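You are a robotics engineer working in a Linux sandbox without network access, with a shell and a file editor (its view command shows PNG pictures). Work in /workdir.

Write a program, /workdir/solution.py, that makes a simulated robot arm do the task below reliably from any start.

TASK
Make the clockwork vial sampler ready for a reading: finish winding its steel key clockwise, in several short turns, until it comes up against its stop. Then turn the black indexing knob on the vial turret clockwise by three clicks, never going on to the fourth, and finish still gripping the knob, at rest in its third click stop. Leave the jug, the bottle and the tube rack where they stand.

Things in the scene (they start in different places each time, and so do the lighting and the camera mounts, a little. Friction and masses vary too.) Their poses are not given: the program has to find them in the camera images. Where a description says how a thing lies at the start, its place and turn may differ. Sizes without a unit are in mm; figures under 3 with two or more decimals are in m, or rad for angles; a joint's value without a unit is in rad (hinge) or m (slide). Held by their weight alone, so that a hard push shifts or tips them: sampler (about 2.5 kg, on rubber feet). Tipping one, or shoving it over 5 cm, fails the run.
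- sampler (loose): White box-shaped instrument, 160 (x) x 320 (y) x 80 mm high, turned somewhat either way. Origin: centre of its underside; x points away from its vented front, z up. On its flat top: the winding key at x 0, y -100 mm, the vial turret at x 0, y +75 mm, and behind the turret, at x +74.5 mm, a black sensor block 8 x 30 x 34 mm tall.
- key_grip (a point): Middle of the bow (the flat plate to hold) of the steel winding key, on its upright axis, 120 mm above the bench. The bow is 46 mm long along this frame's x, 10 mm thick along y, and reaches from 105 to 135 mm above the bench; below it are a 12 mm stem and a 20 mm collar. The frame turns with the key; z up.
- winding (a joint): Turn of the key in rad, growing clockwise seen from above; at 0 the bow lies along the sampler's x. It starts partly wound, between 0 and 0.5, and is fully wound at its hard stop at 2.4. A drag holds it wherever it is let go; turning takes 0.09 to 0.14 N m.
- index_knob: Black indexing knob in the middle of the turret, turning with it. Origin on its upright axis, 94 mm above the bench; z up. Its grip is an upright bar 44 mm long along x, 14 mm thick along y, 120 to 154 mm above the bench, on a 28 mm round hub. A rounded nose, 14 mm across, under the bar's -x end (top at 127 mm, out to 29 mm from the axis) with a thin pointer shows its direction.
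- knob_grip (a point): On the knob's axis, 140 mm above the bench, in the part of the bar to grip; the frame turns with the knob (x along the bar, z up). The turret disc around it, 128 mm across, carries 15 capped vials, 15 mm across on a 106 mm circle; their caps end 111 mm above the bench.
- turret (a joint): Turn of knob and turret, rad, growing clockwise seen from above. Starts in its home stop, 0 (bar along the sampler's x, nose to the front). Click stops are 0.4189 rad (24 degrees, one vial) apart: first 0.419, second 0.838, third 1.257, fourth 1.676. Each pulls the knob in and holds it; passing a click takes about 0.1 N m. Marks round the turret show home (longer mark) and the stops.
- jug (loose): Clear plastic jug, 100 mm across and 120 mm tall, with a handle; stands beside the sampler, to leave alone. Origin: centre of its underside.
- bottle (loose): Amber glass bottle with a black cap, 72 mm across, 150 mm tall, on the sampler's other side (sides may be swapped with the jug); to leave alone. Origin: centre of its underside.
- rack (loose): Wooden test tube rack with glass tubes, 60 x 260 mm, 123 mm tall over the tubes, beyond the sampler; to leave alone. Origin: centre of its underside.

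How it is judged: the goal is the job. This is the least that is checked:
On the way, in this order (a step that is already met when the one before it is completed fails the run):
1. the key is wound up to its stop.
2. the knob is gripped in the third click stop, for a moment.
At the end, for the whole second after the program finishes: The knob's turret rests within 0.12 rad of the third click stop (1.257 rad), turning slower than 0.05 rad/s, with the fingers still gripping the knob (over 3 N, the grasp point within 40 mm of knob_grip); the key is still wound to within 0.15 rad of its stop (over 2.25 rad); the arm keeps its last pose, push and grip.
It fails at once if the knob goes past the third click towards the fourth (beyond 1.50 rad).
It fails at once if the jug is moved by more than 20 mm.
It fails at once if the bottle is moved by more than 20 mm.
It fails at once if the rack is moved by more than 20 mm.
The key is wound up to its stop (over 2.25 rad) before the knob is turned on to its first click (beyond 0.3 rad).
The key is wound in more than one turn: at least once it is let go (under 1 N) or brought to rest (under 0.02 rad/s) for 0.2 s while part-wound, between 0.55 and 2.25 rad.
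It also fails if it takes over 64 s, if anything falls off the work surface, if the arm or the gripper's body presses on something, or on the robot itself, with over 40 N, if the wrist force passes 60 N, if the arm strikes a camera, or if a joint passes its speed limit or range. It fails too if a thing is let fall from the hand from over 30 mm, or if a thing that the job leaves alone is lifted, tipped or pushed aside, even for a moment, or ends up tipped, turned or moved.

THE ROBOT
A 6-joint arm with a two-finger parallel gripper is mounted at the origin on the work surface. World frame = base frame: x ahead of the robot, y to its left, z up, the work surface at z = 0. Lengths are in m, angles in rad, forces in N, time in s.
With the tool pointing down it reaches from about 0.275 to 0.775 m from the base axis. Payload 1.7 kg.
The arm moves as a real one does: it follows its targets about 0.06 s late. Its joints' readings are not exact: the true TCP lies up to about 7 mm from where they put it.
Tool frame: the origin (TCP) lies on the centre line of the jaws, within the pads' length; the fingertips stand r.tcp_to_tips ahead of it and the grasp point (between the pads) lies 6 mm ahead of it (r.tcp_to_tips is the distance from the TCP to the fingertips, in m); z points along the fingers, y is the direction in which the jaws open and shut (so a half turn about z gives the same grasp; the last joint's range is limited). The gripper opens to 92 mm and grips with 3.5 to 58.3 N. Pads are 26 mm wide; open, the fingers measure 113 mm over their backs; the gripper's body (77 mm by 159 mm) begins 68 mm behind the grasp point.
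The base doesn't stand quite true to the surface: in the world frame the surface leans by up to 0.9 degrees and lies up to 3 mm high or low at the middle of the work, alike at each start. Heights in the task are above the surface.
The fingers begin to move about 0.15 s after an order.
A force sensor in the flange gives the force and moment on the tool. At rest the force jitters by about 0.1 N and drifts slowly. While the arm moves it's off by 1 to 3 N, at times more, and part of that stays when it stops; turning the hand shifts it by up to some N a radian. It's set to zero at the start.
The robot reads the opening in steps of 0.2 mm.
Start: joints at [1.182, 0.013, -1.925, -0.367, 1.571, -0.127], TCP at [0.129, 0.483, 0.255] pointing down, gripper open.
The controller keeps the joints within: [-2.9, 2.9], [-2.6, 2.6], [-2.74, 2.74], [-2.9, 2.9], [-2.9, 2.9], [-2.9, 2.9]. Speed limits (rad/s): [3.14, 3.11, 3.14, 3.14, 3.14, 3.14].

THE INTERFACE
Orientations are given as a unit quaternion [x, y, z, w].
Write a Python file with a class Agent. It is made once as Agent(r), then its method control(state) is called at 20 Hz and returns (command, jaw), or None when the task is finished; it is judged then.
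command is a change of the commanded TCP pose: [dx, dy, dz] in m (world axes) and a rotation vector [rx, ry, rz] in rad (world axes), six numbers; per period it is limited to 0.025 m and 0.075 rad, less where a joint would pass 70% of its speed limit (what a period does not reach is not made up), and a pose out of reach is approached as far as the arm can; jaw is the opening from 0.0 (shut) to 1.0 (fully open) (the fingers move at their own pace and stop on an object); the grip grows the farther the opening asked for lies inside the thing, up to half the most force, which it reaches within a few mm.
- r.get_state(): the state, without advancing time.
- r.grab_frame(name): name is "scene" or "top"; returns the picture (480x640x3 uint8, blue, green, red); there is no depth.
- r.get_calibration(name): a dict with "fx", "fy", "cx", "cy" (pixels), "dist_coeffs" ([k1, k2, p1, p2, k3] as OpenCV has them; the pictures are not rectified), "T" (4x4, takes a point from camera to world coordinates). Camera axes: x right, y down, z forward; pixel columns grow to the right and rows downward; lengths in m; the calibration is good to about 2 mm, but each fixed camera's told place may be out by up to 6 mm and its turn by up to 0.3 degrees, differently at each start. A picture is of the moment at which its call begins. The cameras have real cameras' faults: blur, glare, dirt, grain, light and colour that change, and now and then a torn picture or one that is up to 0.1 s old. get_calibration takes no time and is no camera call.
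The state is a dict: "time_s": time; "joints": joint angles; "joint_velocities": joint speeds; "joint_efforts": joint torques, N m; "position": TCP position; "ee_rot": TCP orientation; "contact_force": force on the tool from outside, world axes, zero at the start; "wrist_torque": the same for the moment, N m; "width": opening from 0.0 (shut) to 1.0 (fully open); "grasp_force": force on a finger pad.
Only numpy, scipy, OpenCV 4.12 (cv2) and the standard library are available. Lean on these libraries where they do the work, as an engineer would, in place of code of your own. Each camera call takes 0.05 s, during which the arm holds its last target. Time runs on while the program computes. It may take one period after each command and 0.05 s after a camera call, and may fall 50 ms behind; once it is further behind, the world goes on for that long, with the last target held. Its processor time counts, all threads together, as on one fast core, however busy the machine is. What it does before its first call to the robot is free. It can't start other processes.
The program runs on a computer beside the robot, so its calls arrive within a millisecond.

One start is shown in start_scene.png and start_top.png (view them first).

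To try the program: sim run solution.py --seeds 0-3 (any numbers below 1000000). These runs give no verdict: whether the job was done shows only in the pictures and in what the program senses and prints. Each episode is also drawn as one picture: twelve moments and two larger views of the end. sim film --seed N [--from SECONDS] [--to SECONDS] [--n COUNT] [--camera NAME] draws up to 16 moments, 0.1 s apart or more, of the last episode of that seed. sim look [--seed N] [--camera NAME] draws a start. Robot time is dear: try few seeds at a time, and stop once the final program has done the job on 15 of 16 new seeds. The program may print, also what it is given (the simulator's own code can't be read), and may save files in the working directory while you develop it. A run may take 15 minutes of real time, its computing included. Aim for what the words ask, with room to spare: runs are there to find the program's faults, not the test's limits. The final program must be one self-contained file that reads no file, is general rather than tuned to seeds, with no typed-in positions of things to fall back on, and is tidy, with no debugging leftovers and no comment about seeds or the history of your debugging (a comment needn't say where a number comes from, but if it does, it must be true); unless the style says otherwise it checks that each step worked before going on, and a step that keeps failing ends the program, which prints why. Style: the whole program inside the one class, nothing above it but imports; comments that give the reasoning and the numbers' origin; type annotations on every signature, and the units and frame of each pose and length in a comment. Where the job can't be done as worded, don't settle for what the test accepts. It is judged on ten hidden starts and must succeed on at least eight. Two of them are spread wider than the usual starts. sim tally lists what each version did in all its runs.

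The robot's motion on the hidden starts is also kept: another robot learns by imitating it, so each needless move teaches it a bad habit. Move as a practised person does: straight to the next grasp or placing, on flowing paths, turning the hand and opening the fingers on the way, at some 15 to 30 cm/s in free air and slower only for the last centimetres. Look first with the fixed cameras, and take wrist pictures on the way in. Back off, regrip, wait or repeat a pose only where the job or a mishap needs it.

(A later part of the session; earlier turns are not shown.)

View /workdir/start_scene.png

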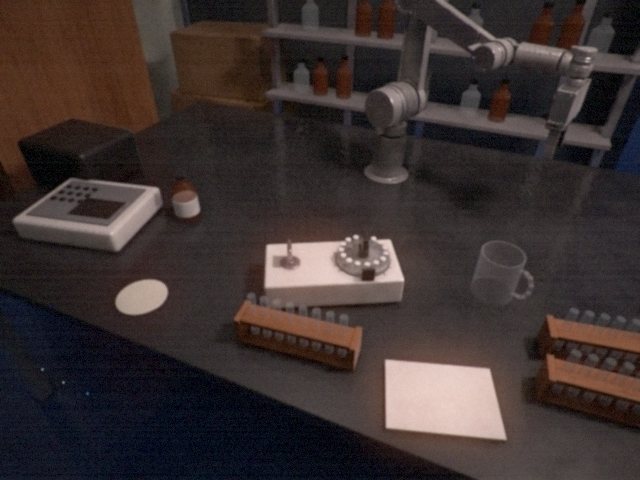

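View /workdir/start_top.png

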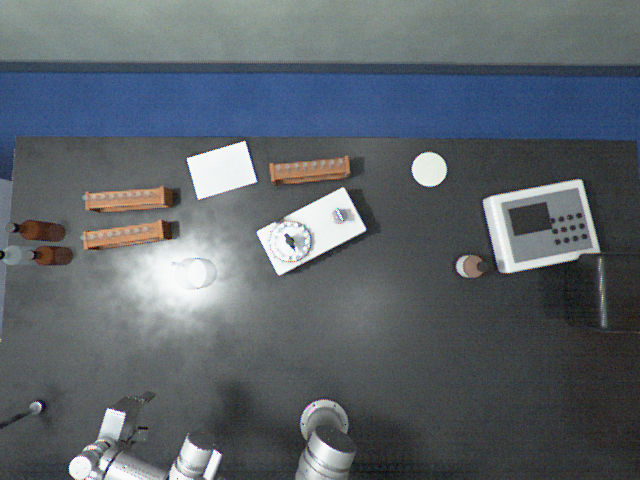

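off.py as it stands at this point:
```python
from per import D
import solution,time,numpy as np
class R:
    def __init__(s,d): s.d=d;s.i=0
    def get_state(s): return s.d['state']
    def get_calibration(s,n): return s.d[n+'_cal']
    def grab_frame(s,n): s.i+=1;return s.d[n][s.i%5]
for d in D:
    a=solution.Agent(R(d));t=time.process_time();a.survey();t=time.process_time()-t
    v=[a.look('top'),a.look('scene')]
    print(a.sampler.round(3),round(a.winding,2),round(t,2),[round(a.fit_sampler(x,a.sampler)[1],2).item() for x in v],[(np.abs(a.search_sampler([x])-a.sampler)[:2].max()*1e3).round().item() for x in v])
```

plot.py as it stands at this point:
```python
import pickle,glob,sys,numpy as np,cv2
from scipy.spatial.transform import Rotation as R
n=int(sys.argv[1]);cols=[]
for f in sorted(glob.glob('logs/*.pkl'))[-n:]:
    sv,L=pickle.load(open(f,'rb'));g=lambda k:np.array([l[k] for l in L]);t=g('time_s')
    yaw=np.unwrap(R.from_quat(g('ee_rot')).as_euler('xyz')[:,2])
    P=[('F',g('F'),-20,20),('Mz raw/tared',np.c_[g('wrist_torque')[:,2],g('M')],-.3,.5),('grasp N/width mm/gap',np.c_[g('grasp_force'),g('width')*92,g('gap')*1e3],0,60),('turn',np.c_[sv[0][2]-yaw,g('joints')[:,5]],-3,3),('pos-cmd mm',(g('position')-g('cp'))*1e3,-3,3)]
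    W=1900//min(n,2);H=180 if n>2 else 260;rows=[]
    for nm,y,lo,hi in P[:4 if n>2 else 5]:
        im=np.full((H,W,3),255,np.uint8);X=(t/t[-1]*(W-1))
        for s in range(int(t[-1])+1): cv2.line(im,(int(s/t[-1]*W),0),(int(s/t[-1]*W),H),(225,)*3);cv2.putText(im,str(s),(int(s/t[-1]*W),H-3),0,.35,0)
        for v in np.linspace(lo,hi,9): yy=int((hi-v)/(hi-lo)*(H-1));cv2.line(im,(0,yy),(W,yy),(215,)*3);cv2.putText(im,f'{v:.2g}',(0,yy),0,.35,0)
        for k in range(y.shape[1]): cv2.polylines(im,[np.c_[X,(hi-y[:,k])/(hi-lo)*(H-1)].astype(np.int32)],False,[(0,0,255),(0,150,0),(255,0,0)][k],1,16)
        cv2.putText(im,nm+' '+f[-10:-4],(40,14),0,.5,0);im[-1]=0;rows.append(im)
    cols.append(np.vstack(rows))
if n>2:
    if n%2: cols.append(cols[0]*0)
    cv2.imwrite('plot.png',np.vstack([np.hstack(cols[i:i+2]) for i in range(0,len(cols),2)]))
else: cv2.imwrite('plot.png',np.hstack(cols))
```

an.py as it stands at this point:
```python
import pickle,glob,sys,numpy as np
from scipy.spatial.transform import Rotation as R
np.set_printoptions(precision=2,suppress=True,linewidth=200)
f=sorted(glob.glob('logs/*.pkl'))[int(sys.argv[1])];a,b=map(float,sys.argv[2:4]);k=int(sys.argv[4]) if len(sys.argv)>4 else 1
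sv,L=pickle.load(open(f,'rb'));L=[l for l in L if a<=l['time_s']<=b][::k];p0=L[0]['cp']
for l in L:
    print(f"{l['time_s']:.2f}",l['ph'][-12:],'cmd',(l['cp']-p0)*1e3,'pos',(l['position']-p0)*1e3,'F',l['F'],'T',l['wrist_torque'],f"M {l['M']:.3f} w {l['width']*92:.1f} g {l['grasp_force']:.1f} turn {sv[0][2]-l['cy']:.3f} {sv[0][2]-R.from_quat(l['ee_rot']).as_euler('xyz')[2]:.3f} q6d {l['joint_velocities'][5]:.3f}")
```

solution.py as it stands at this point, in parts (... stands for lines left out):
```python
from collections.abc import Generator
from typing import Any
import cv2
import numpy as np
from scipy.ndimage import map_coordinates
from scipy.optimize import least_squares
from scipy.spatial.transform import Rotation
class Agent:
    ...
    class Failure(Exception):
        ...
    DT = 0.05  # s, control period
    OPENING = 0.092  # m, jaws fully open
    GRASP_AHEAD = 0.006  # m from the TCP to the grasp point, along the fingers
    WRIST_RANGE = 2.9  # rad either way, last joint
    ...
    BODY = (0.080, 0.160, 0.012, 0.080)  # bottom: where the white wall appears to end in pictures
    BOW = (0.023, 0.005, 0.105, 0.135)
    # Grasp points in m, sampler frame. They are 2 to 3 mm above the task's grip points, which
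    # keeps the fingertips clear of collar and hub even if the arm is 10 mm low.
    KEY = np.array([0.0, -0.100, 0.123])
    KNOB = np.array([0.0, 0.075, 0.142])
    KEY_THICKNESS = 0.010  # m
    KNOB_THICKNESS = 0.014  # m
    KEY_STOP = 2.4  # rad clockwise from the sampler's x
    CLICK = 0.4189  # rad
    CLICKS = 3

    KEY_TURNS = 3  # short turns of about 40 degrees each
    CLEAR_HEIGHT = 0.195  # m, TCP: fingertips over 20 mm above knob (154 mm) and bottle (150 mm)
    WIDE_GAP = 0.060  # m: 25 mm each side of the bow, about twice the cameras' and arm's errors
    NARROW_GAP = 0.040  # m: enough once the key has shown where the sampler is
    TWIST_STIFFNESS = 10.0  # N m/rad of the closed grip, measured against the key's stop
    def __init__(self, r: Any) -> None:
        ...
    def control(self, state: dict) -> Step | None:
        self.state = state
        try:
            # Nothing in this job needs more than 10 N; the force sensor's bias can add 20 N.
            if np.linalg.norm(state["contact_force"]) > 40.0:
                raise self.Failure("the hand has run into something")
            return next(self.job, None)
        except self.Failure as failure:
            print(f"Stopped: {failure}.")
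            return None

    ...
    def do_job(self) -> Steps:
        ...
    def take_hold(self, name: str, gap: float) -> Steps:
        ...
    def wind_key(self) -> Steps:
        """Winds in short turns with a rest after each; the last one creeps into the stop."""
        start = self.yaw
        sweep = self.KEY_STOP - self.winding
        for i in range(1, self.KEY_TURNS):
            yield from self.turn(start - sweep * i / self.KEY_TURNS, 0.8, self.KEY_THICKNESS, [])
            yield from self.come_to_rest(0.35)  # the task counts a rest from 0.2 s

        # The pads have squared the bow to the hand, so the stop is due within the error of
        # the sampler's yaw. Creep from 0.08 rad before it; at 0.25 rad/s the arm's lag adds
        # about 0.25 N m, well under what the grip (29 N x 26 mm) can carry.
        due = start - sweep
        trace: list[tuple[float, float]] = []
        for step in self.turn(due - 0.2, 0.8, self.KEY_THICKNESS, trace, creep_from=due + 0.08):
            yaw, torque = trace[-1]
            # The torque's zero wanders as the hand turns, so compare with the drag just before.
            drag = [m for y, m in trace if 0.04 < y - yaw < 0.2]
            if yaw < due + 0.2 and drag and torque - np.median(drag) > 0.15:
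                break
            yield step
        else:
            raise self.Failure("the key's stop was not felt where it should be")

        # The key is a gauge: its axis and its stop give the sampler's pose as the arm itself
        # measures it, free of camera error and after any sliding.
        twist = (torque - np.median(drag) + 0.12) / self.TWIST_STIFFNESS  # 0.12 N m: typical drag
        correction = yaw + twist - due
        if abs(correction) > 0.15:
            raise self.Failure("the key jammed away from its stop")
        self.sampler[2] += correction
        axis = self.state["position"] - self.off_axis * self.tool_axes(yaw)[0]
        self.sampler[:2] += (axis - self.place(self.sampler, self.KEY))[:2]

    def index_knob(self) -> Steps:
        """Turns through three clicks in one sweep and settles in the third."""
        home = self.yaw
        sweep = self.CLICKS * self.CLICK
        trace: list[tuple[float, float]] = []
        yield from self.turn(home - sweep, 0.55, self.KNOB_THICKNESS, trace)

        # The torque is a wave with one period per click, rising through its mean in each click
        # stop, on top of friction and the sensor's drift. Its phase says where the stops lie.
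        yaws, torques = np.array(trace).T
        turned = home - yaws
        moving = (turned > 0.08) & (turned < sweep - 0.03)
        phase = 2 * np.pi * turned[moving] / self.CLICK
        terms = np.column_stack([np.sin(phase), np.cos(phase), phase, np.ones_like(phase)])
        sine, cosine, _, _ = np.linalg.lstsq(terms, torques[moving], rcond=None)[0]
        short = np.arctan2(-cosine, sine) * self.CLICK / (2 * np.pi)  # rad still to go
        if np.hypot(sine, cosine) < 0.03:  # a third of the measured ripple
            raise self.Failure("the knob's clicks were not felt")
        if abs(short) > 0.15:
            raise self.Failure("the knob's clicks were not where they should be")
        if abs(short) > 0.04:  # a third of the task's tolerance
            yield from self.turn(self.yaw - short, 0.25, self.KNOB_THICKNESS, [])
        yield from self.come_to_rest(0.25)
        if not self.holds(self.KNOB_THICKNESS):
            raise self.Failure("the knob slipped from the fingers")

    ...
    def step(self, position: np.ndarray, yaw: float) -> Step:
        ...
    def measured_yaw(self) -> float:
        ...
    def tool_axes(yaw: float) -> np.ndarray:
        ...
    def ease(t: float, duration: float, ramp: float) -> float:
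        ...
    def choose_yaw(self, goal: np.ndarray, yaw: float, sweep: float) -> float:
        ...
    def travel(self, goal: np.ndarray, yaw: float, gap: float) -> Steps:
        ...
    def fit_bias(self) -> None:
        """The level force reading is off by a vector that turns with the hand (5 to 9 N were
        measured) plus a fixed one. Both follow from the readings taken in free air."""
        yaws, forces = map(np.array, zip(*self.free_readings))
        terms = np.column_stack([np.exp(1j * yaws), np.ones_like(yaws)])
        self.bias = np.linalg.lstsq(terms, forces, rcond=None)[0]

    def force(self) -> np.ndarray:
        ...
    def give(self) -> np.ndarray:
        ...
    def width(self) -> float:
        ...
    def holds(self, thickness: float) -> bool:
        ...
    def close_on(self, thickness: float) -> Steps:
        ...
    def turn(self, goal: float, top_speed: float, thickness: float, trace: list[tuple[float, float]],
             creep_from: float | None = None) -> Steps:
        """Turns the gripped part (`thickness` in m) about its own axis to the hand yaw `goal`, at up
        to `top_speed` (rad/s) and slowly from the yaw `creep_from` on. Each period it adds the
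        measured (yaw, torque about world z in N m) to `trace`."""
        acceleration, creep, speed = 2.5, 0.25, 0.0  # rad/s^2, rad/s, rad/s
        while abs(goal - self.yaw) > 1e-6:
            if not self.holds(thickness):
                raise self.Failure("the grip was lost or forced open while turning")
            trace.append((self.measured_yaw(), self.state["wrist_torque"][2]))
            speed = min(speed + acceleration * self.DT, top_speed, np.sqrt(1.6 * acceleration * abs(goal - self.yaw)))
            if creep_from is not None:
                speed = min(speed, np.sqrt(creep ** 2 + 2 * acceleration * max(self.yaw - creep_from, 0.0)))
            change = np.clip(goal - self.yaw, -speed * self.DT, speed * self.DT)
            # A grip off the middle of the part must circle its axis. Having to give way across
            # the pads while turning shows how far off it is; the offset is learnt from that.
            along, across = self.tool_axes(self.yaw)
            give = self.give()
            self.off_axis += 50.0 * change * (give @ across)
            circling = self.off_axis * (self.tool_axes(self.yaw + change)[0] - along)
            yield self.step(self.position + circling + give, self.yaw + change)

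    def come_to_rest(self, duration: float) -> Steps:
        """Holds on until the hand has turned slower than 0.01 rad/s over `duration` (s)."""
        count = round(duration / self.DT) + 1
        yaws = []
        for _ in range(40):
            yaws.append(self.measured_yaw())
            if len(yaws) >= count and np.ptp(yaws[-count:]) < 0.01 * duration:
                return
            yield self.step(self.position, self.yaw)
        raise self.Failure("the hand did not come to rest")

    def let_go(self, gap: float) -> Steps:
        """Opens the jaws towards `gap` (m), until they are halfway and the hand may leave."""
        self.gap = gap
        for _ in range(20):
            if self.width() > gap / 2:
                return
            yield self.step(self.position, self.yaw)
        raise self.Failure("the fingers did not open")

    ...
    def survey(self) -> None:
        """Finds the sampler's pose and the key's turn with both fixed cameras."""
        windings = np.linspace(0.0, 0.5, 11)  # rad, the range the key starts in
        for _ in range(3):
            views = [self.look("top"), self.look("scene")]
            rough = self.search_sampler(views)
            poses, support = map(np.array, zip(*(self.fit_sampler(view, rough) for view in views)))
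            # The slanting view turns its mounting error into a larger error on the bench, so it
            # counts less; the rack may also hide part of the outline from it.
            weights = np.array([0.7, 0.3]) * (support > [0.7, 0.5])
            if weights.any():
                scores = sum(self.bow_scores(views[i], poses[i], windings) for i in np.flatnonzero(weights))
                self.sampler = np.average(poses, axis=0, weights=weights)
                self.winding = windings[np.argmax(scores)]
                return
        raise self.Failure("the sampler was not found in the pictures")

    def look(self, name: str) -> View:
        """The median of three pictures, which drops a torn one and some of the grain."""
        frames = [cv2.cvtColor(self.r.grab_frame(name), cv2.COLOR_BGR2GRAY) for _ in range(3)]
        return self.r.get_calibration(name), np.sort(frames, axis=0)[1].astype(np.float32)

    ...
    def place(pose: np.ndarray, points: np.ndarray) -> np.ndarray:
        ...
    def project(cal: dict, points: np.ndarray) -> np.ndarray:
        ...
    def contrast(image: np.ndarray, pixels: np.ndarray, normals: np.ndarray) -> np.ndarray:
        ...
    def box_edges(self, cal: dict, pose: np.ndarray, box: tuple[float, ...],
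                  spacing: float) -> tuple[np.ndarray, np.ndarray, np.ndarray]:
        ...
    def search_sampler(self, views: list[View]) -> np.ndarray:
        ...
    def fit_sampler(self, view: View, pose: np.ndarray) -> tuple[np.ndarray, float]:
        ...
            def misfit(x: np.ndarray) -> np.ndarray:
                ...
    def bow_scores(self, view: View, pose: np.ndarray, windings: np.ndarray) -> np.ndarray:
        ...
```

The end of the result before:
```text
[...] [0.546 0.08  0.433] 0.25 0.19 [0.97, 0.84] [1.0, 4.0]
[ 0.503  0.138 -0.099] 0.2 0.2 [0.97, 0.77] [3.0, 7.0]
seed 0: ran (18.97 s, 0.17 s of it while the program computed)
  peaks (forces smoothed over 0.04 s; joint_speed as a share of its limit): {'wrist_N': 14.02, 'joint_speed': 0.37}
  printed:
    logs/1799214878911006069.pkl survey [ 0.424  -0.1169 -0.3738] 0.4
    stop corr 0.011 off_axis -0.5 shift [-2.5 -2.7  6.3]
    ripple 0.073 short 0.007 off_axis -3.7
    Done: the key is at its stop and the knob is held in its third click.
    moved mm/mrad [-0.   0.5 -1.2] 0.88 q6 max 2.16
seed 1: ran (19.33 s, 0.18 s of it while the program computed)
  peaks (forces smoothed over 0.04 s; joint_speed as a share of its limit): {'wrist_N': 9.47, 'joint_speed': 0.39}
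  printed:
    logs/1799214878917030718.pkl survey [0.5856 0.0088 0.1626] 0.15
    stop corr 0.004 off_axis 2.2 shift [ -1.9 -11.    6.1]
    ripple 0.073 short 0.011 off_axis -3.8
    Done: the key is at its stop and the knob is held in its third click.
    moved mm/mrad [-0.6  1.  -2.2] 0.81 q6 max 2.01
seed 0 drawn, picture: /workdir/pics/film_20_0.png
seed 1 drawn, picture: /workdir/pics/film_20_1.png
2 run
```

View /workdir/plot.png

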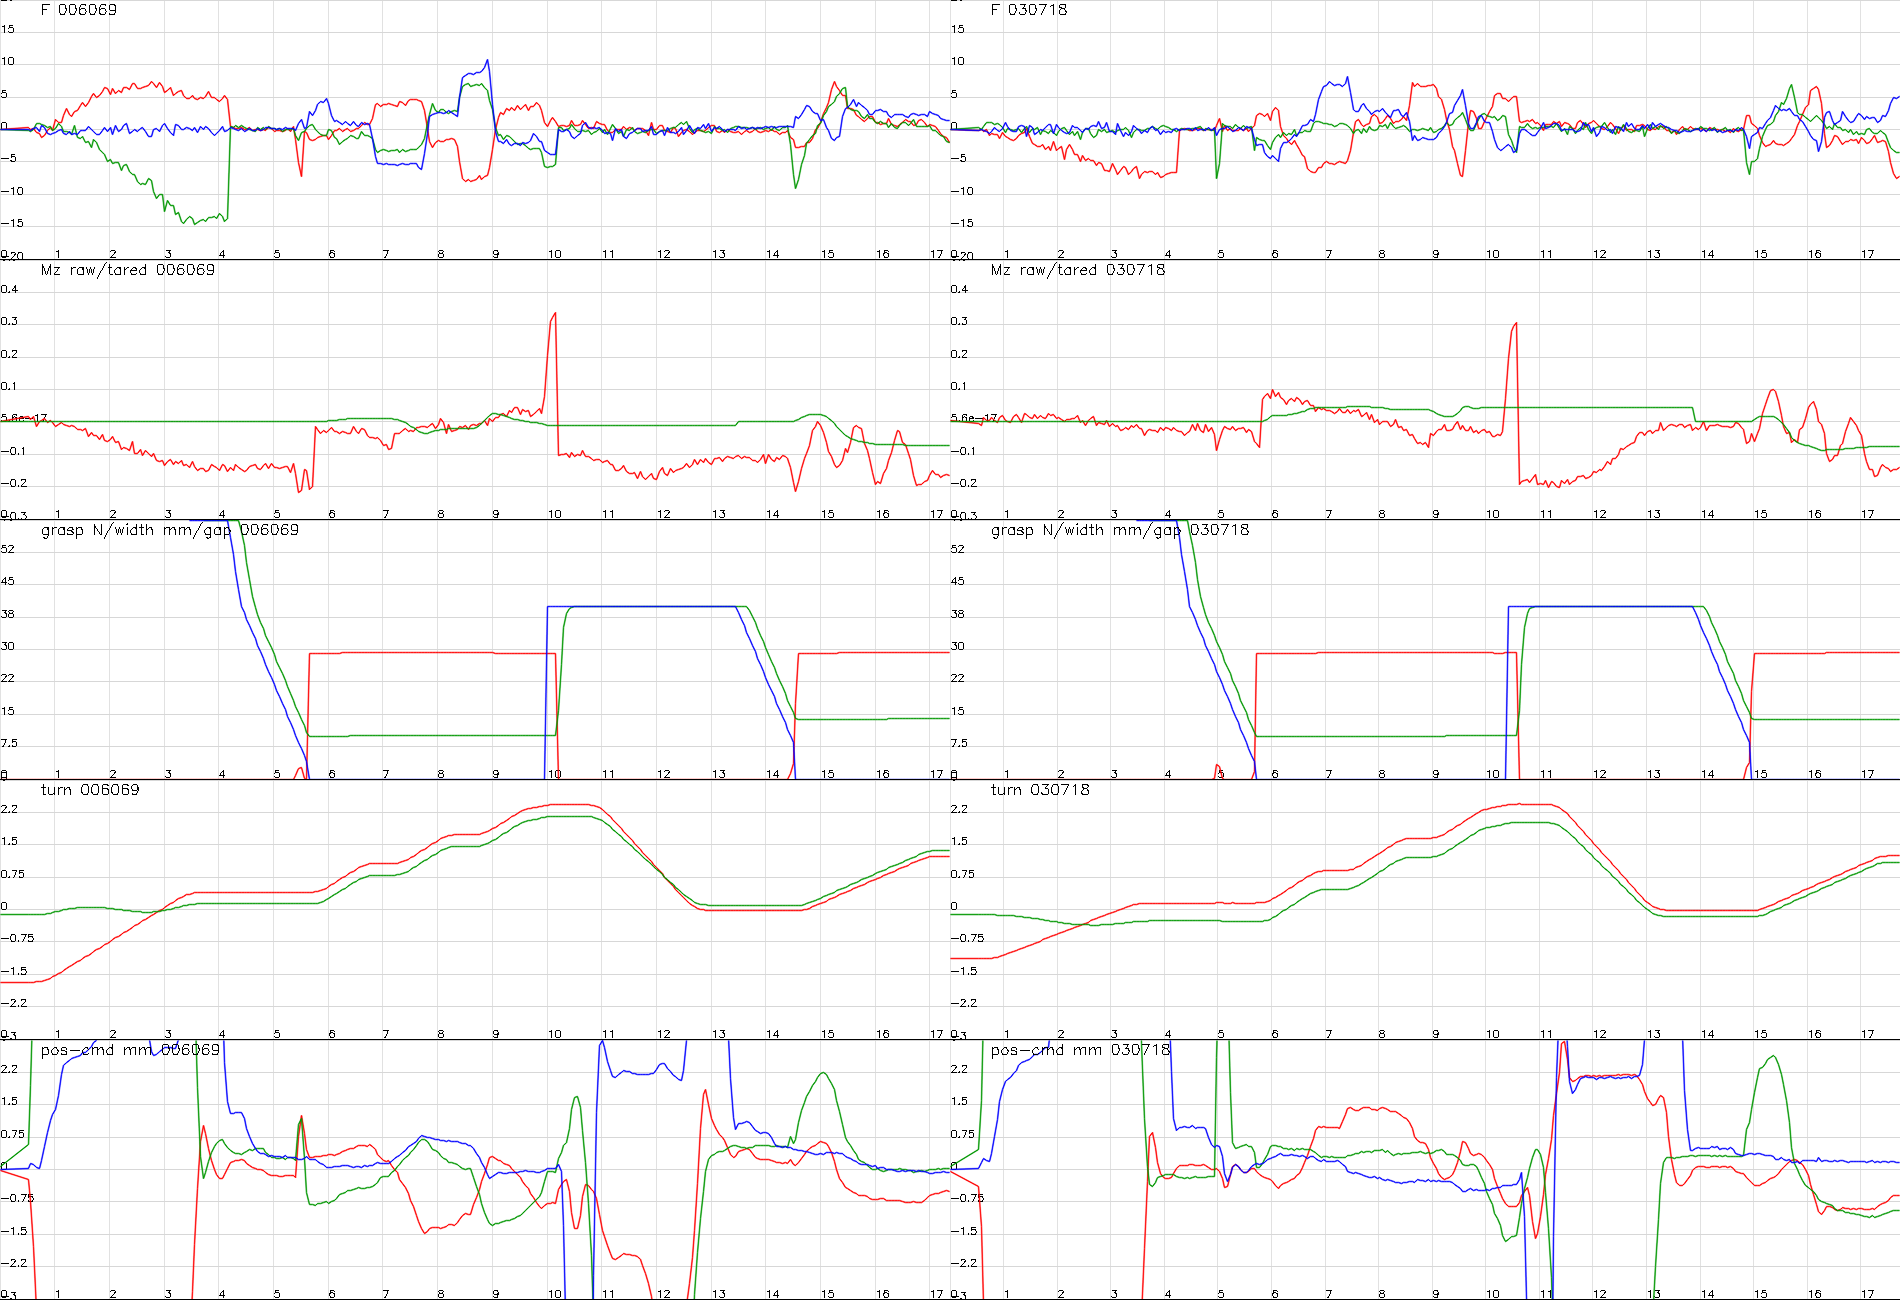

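```bash
cd /workdir; python3 - <<'E'
s=open('solution.py').read()
s=s.replace('''        frames = [cv2.cvtColor(self.r.grab_frame(name), cv2.COLOR_BGR2GRAY) for _ in range(3)]
        return self.r.get_calibration(name), np.sort(frames, axis=0)[1].astype(np.float32)
''','''        grey = np.full((1, 3), 1 / 3)  # colours count alike, as glare may leave only one unsaturated
        frames = [cv2.transform(self.r.grab_frame(name).astype(np.float32), grey) for _ in range(3)]
        return self.r.get_calibration(name), np.sort(frames, axis=0)[1]
''')
s=s.replace("support > [0.7, 0.5]","support > [0.65, 0.45]")
s=s.replace('''            yield from self.come_to_rest(0.35)  # the task counts a rest from 0.2 s
''','''            # Taking off half the grip's twist leaves the key held still by its own drag.
            yield self.step(self.position, self.yaw + 0.5 * self.KEY_DRAG / self.TWIST_STIFFNESS)
            yield from self.come_to_rest(0.35)  # the task counts a rest from 0.2 s
''')
s=s.replace("+ 0.12) / self.TWIST_STIFFNESS  # 0.12 N m: typical drag","+ self.KEY_DRAG) / self.TWIST_STIFFNESS")
s=s.replace("    CLICK = 0.4189","    KEY_DRAG = 0.115  # N m, the middle of its range\n    CLICK = 0.4189")
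s=s.replace('''            yield self.step(self.position, self.yaw)
        raise self.Failure("the hand did not''','''            yield self.step(self.position + self.give(), self.yaw)
        raise self.Failure("the hand did not''')
open('solution.py','w').write(s)
E
python3 off.py;  python3 mk.py; sim run dev.py --seeds 9-12 | grep -v drawn; python3 plot.py 4
```

View /workdir/plot.png

```text
[ 0.424 -0.117 -0.374] 0.45 0.22 [0.98, 0.82] [6.0, 9.0]
[0.586 0.009 0.163] 0.15 0.21 [1.0, 0.78] [6.0, 9.0]
[0.446 0.06  0.327] 0.05 0.21 [1.0, 0.85] [1.0, 5.0]
[ 0.565 -0.018  0.077] 0.0 0.2 [0.97, 0.74] [3.0, 5.0]
[ 0.473 -0.018  0.075] 0.2 0.21 [0.97, 0.8] [2.0, 8.0]
[0.609 0.106 0.053] 0.25 0.21 [0.97, 0.52] [1.0, 1.0]
[ 0.428  0.025 -0.049] 0.25 0.2 [0.97, 0.74] [3.0, 7.0]
[ 0.56  -0.111 -0.478] 0.45 0.2 [0.99, 0.63] [1.0, 5.0]
[ 0.467 -0.035 -0.231] 0.05 0.2 [0.98, 0.74] [3.0, 2.0]
[0.631 0.095 0.749] 0.4 0.21 [0.97, 0.79] [1.0, 6.0]
[ 0.502  0.051 -0.204] 0.1 0.21 [0.98, 0.8] [2.0, 4.0]
[0.547 0.162 0.327] 0.15 0.2 [0.97, 0.78] [3.0, 8.0]
[ 0.602 -0.073 -0.355] 0.0 0.21 [0.81, 0.58] [468.0, 7.0]
[0.5   0.111 0.384] 0.05 0.21 [0.97, 0.91] [4.0, 1.0]
[0.546 0.08  0.433] 0.25 0.2 [0.97, 0.85] [1.0, 4.0]
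[ 0.503  0.138 -0.099] 0.15 0.21 [0.97, 0.77] [3.0, 7.0]
seed 9: ran (19.2 s, 0.25 s of it while the program computed)
  peaks (forces smoothed over 0.04 s; joint_speed as a share of its limit): {'wrist_N': 13.79, 'joint_speed': 0.41}
  printed:
    logs/1799214944104322865.pkl survey [0.6315 0.0945 0.7484] 0.35
    stop corr 0.010 off_axis 9.0 shift [-6.3 -8.3  6.4]
    ripple 0.079 short 0.010 off_axis -3.6
    Done: the key is at its stop and the knob is held in its third click.
    moved mm/mrad [-0.4  0.3 -0.6] 0.86 q6 max 1.60
seed 10: ran (19.0 s, 0.2 s of it while the program computed)
  peaks (forces smoothed over 0.04 s; joint_speed as a share of its limit): {'wrist_N': 13.89, 'joint_speed': 0.38}
  printed:
    logs/1799214944123848414.pkl survey [ 0.5018  0.051  -0.2035] 0.15
    stop corr 0.010 off_axis 1.9 shift [-2.5 -4.2  5.4]
    ripple 0.073 short 0.011 off_axis -3.1
    Done: the key is at its stop and the knob is held in its third click.
    moved mm/mrad [-0.2  0.3 -0.9] 0.85 q6 max 2.40
seed 11: ran (20.8 s, 0.25 s of it while the program computed)
  peaks (forces smoothed over 0.04 s; joint_speed as a share of its limit): {'wrist_N': 9.45, 'joint_speed': 0.39}
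  printed:
    logs/1799214944104482235.pkl survey [ 0.602  -0.073  -0.3537] 0.0
    stop corr 0.009 off_axis -3.5 shift [ 2.4 -1.8  6.4]
    ripple 0.080 short 0.010 off_axis -3.3
    Done: the key is at its stop and the knob is held in its third click.
    moved mm/mrad [0.3 0.1 6. ] 0.57 q6 max 2.40
seed 12: ran (18.99 s, 0.24 s of it while the program computed)
  peaks (forces smoothed over 0.04 s; joint_speed as a share of its limit): {'wrist_N': 15.86, 'joint_speed': 0.39}
  printed:
    logs/1799214944096096142.pkl survey [0.5472 0.162  0.3267] 0.1
    stop corr 0.011 off_axis 6.9 shift [-3.8 -4.3  6.1]
    ripple 0.078 short 0.011 off_axis -3.3
    Done: the key is at its stop and the knob is held in its third click.
    moved mm/mrad [0.  0.  1.6] 0.76 q6 max 2.10
4 run
```

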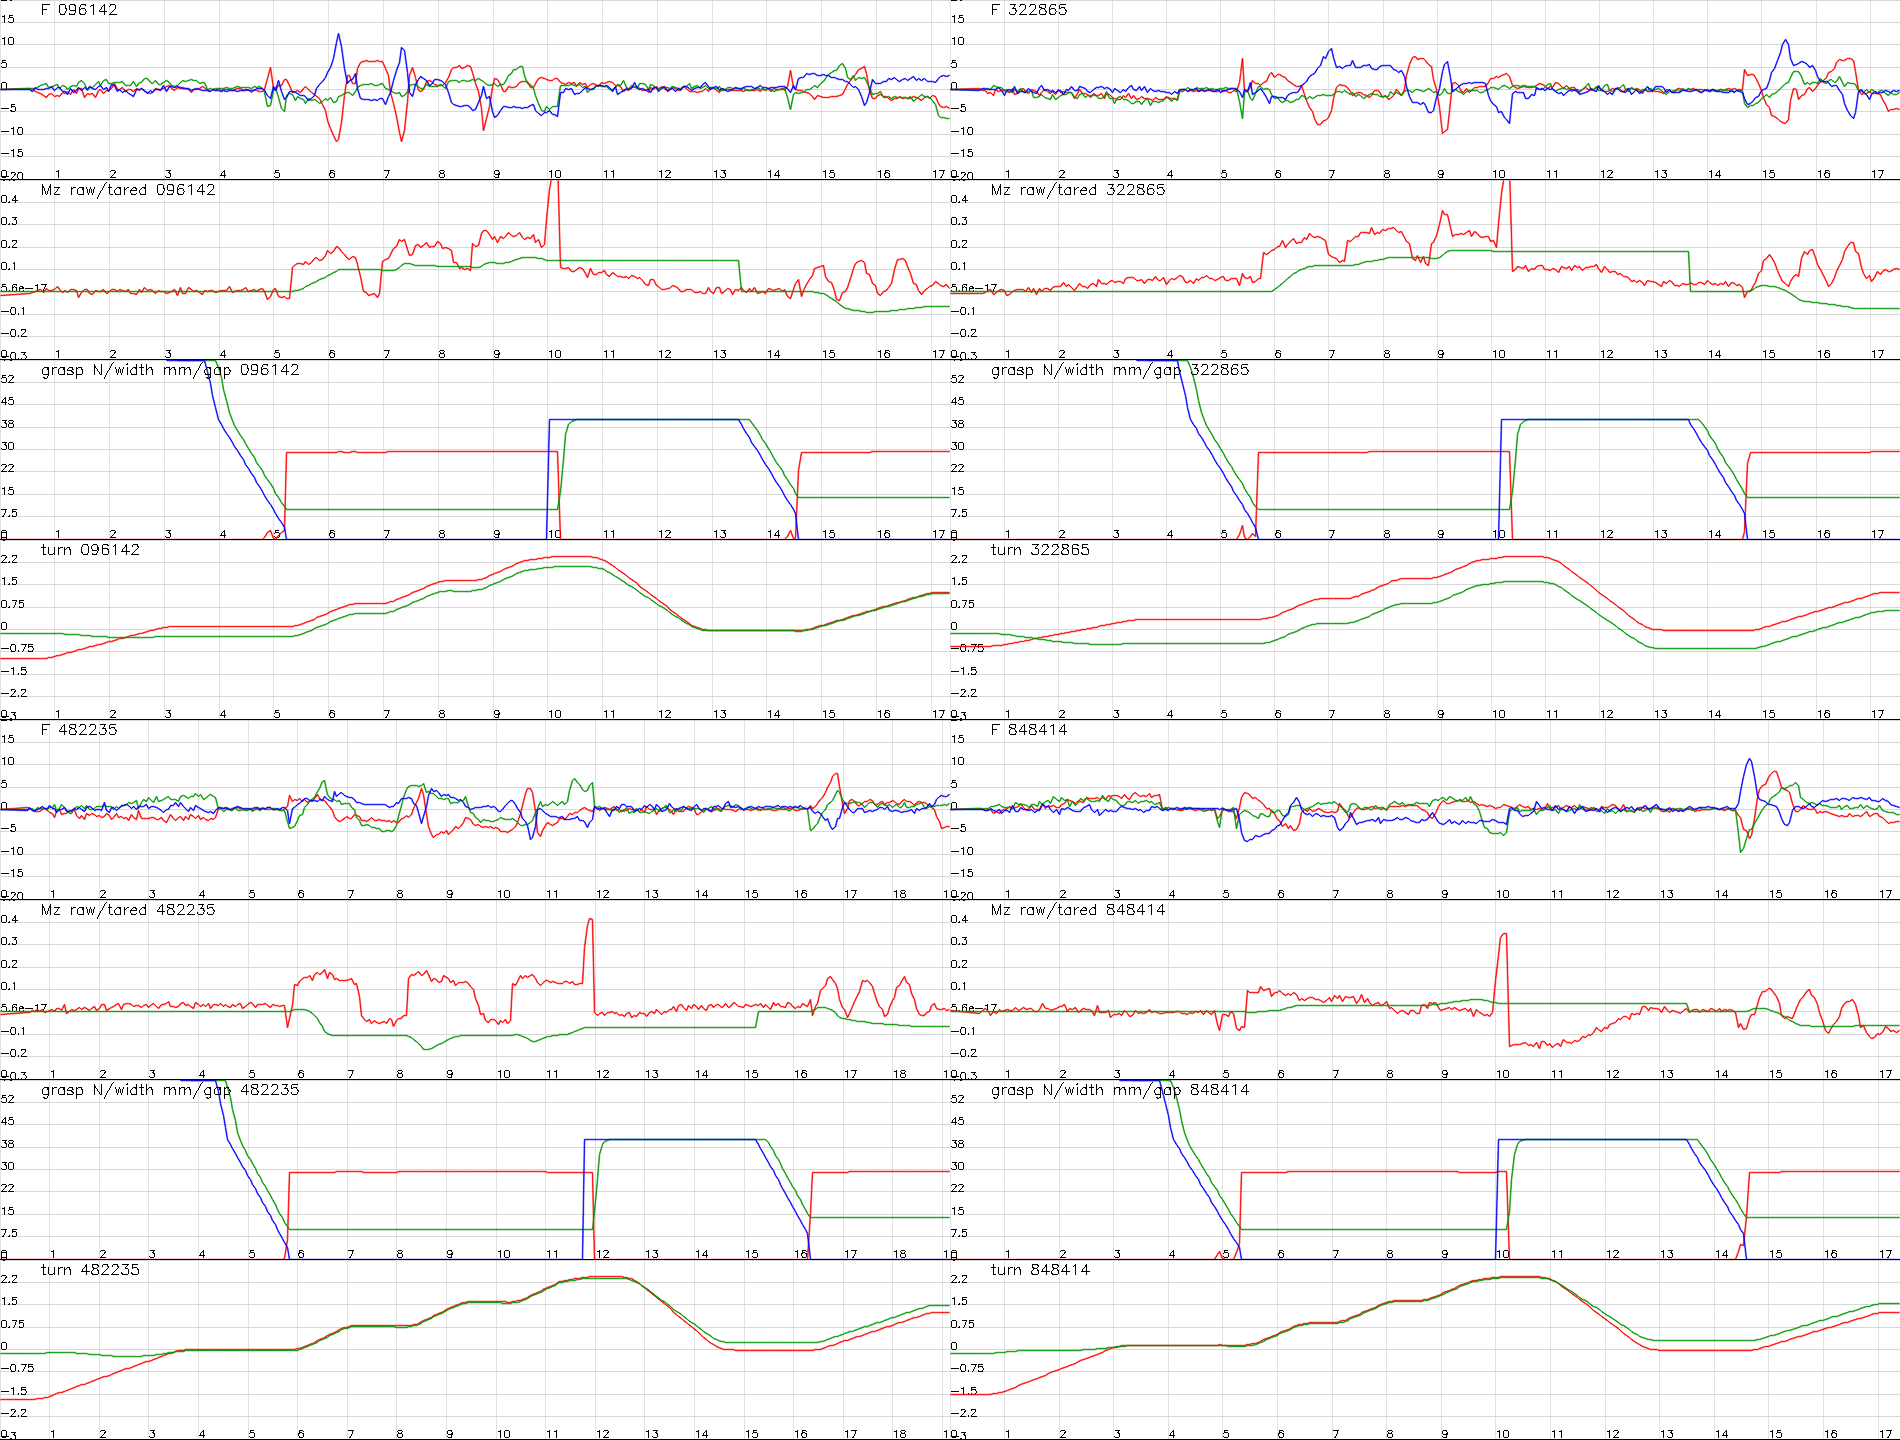

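```bash
cd /workdir; python3 - <<'E'
s=open('solution.py').read()
s=s.replace('''            trace.append((self.measured_yaw(), self.state["wrist_torque"][2]))
''','''            along, across = self.tool_axes(self.yaw)
            trace.append((self.measured_yaw(), self.state["wrist_torque"][2] + self.off_axis * (self.force() @ across)))
''')
s=s.replace('''            along, across = self.tool_axes(self.yaw)
            give =''','''            give =''')
s=s.replace("(yaw, torque about world z in N m)","(yaw, torque on the hand about that axis in N m)")
s=s.replace("# Nothing in this job needs more than 10 N; the force sensor's bias can add 20 N.","# The job's own forces reach about 15 N, and the force sensor's bias can add 20 N.")
s=s.replace("(5 to 9 N were\n        measured)","(up to 9 N were\n        measured)")
s=s.replace("# a third of the measured ripple","# N m; the ripple measures 0.07 to 0.08")
s=s.replace("The median of three","The median of three")
open('solution.py','w').write(s)
E
python3 mk.py "s.sampler+=[.010,.010,.04]; s.winding=max(s.winding-.2,0)"; sim run dev.py --seeds 7 | grep -v drawn
python3 mk.py "s.n=getattr(s,'n',0)+1; s.sampler[0]-=.055*(s.n==1)"; sim run dev.py --seeds 3 | grep -v drawn; python3 plot.py 2; python3 an.py -3 6.2 7.4 | cut -c1-18,105-
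```

View /workdir/plot.png

```text
seed 7: ran (19.58 s, 0.23 s of it while the program computed)
  peaks (forces smoothed over 0.04 s; joint_speed as a share of its limit): {'wrist_N': 17.5, 'joint_speed': 0.37}
  printed:
    logs/1799214993560007309.pkl survey [ 0.4669 -0.0354 -0.2316] 0.05
    stop corr -0.035 off_axis 14.1 shift [-14.3  -8.9   6.7]
    ripple 0.075 short 0.010 off_axis -3.1
    Done: the key is at its stop and the knob is held in its third click.
    moved mm/mrad [0.3 1.2 0.4] 0.83 q6 max 2.22
1 run
seed 3: ran (30.19 s, 0.34 s of it while the program computed)
  peaks (forces smoothed over 0.04 s; joint_speed as a share of its limit): {'wrist_N': 13.38, 'joint_speed': 0.38}
  printed:
    logs/1799215011149191279.pkl survey [0.4456 0.0597 0.3264] 0.05
    Missed the key; looking again.
    logs/1799215011149191279.pkl survey [0.4456 0.0597 0.3267] 0.05
    stop corr 0.009 off_axis 5.2 shift [-4.2 -0.5  6.6]
    ripple 0.079 short 0.006 off_axis -3.6
    Done: the key is at its stop and the knob is held in its third click.
    moved mm/mrad [-0.7  0.7  0.8] 0.87 q6 max 1.90
1 run
6.20 ind_key/turn .019 w 9.8 g 29.2 turn 0.761 0.679 q6d 0.785
6.25 ind_key/turn 0.07] M 0.022 w 9.8 g 29.2 turn 0.798 0.719 q6d 0.785
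6.30 ind_key/turn 0.09] M 0.024 w 10.0 g 29.2 turn 0.830 0.758 q6d 0.753
6.35 ind_key/turn 0.08] M 0.027 w 10.0 g 29.2 turn 0.857 0.794 q6d 0.671
6.40 ind_key/turn 0.05] M 0.028 w 10.0 g 29.2 turn 0.878 0.826 q6d 0.570
6.45 ind_key/turn 0.06] M 0.028 w 10.0 g 29.2 turn 0.893 0.852 q6d 0.462
6.50 ind_key/turn 0.05] M 0.028 w 10.0 g 29.2 turn 0.900 0.873 q6d 0.350
6.55 wind_key cmd ] M 0.028 w 10.0 g 29.2 turn 0.894 0.888 q6d 0.224
6.60 come_to_rest 0.06] M 0.028 w 10.0 g 29.2 turn 0.894 0.894 q6d 0.004
6.65 come_to_rest 0.06] M 0.028 w 10.0 g 29.2 turn 0.894 0.894 q6d -0.000
6.70 come_to_rest 0.06] M 0.028 w 10.0 g 29.2 turn 0.894 0.895 q6d 0.000
6.75 come_to_rest 0.06] M 0.028 w 10.0 g 29.2 turn 0.894 0.895 q6d 0.001
6.80 come_to_rest 0.05] M 0.028 w 10.0 g 29.2 turn 0.894 0.895 q6d -0.000
6.85 come_to_rest 0.04] M 0.028 w 10.0 g 29.2 turn 0.894 0.895 q6d -0.000
6.90 come_to_rest 0.05] M 0.028 w 10.0 g 29.2 turn 0.894 0.895 q6d -0.001
6.95 ind_key/turn 0.06] M 0.028 w 10.0 g 29.2 turn 0.901 0.895 q6d 0.000
7.00 ind_key/turn 0.05] M 0.028 w 10.0 g 29.2 turn 0.913 0.895 q6d 0.000
7.05 ind_key/turn 0.07] M 0.027 w 10.0 g 29.2 turn 0.932 0.901 q6d 0.198
7.10 ind_key/turn 0.06] M 0.027 w 10.0 g 29.2 turn 0.957 0.914 q6d 0.318
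7.15 ind_key/turn 0.07] M 0.026 w 10.0 g 29.2 turn 0.988 0.932 q6d 0.434
7.20 ind_key/turn 0.05] M 0.026 w 10.0 g 29.2 turn 1.026 0.957 q6d 0.557
7.25 ind_key/turn 0.07] M 0.026 w 10.0 g 29.2 turn 1.066 0.989 q6d 0.679
7.30 ind_key/turn 0.06] M 0.027 w 10.0 g 29.2 turn 1.106 1.025 q6d 0.755
7.35 ind_key/turn 0.06] M 0.028 w 10.0 g 29.2 turn 1.146 1.064 q6d 0.780
7.40 ind_key/turn 0.07] M 0.028 w 10.0 g 29.2 turn 1.186 1.104 q6d 0.786
```

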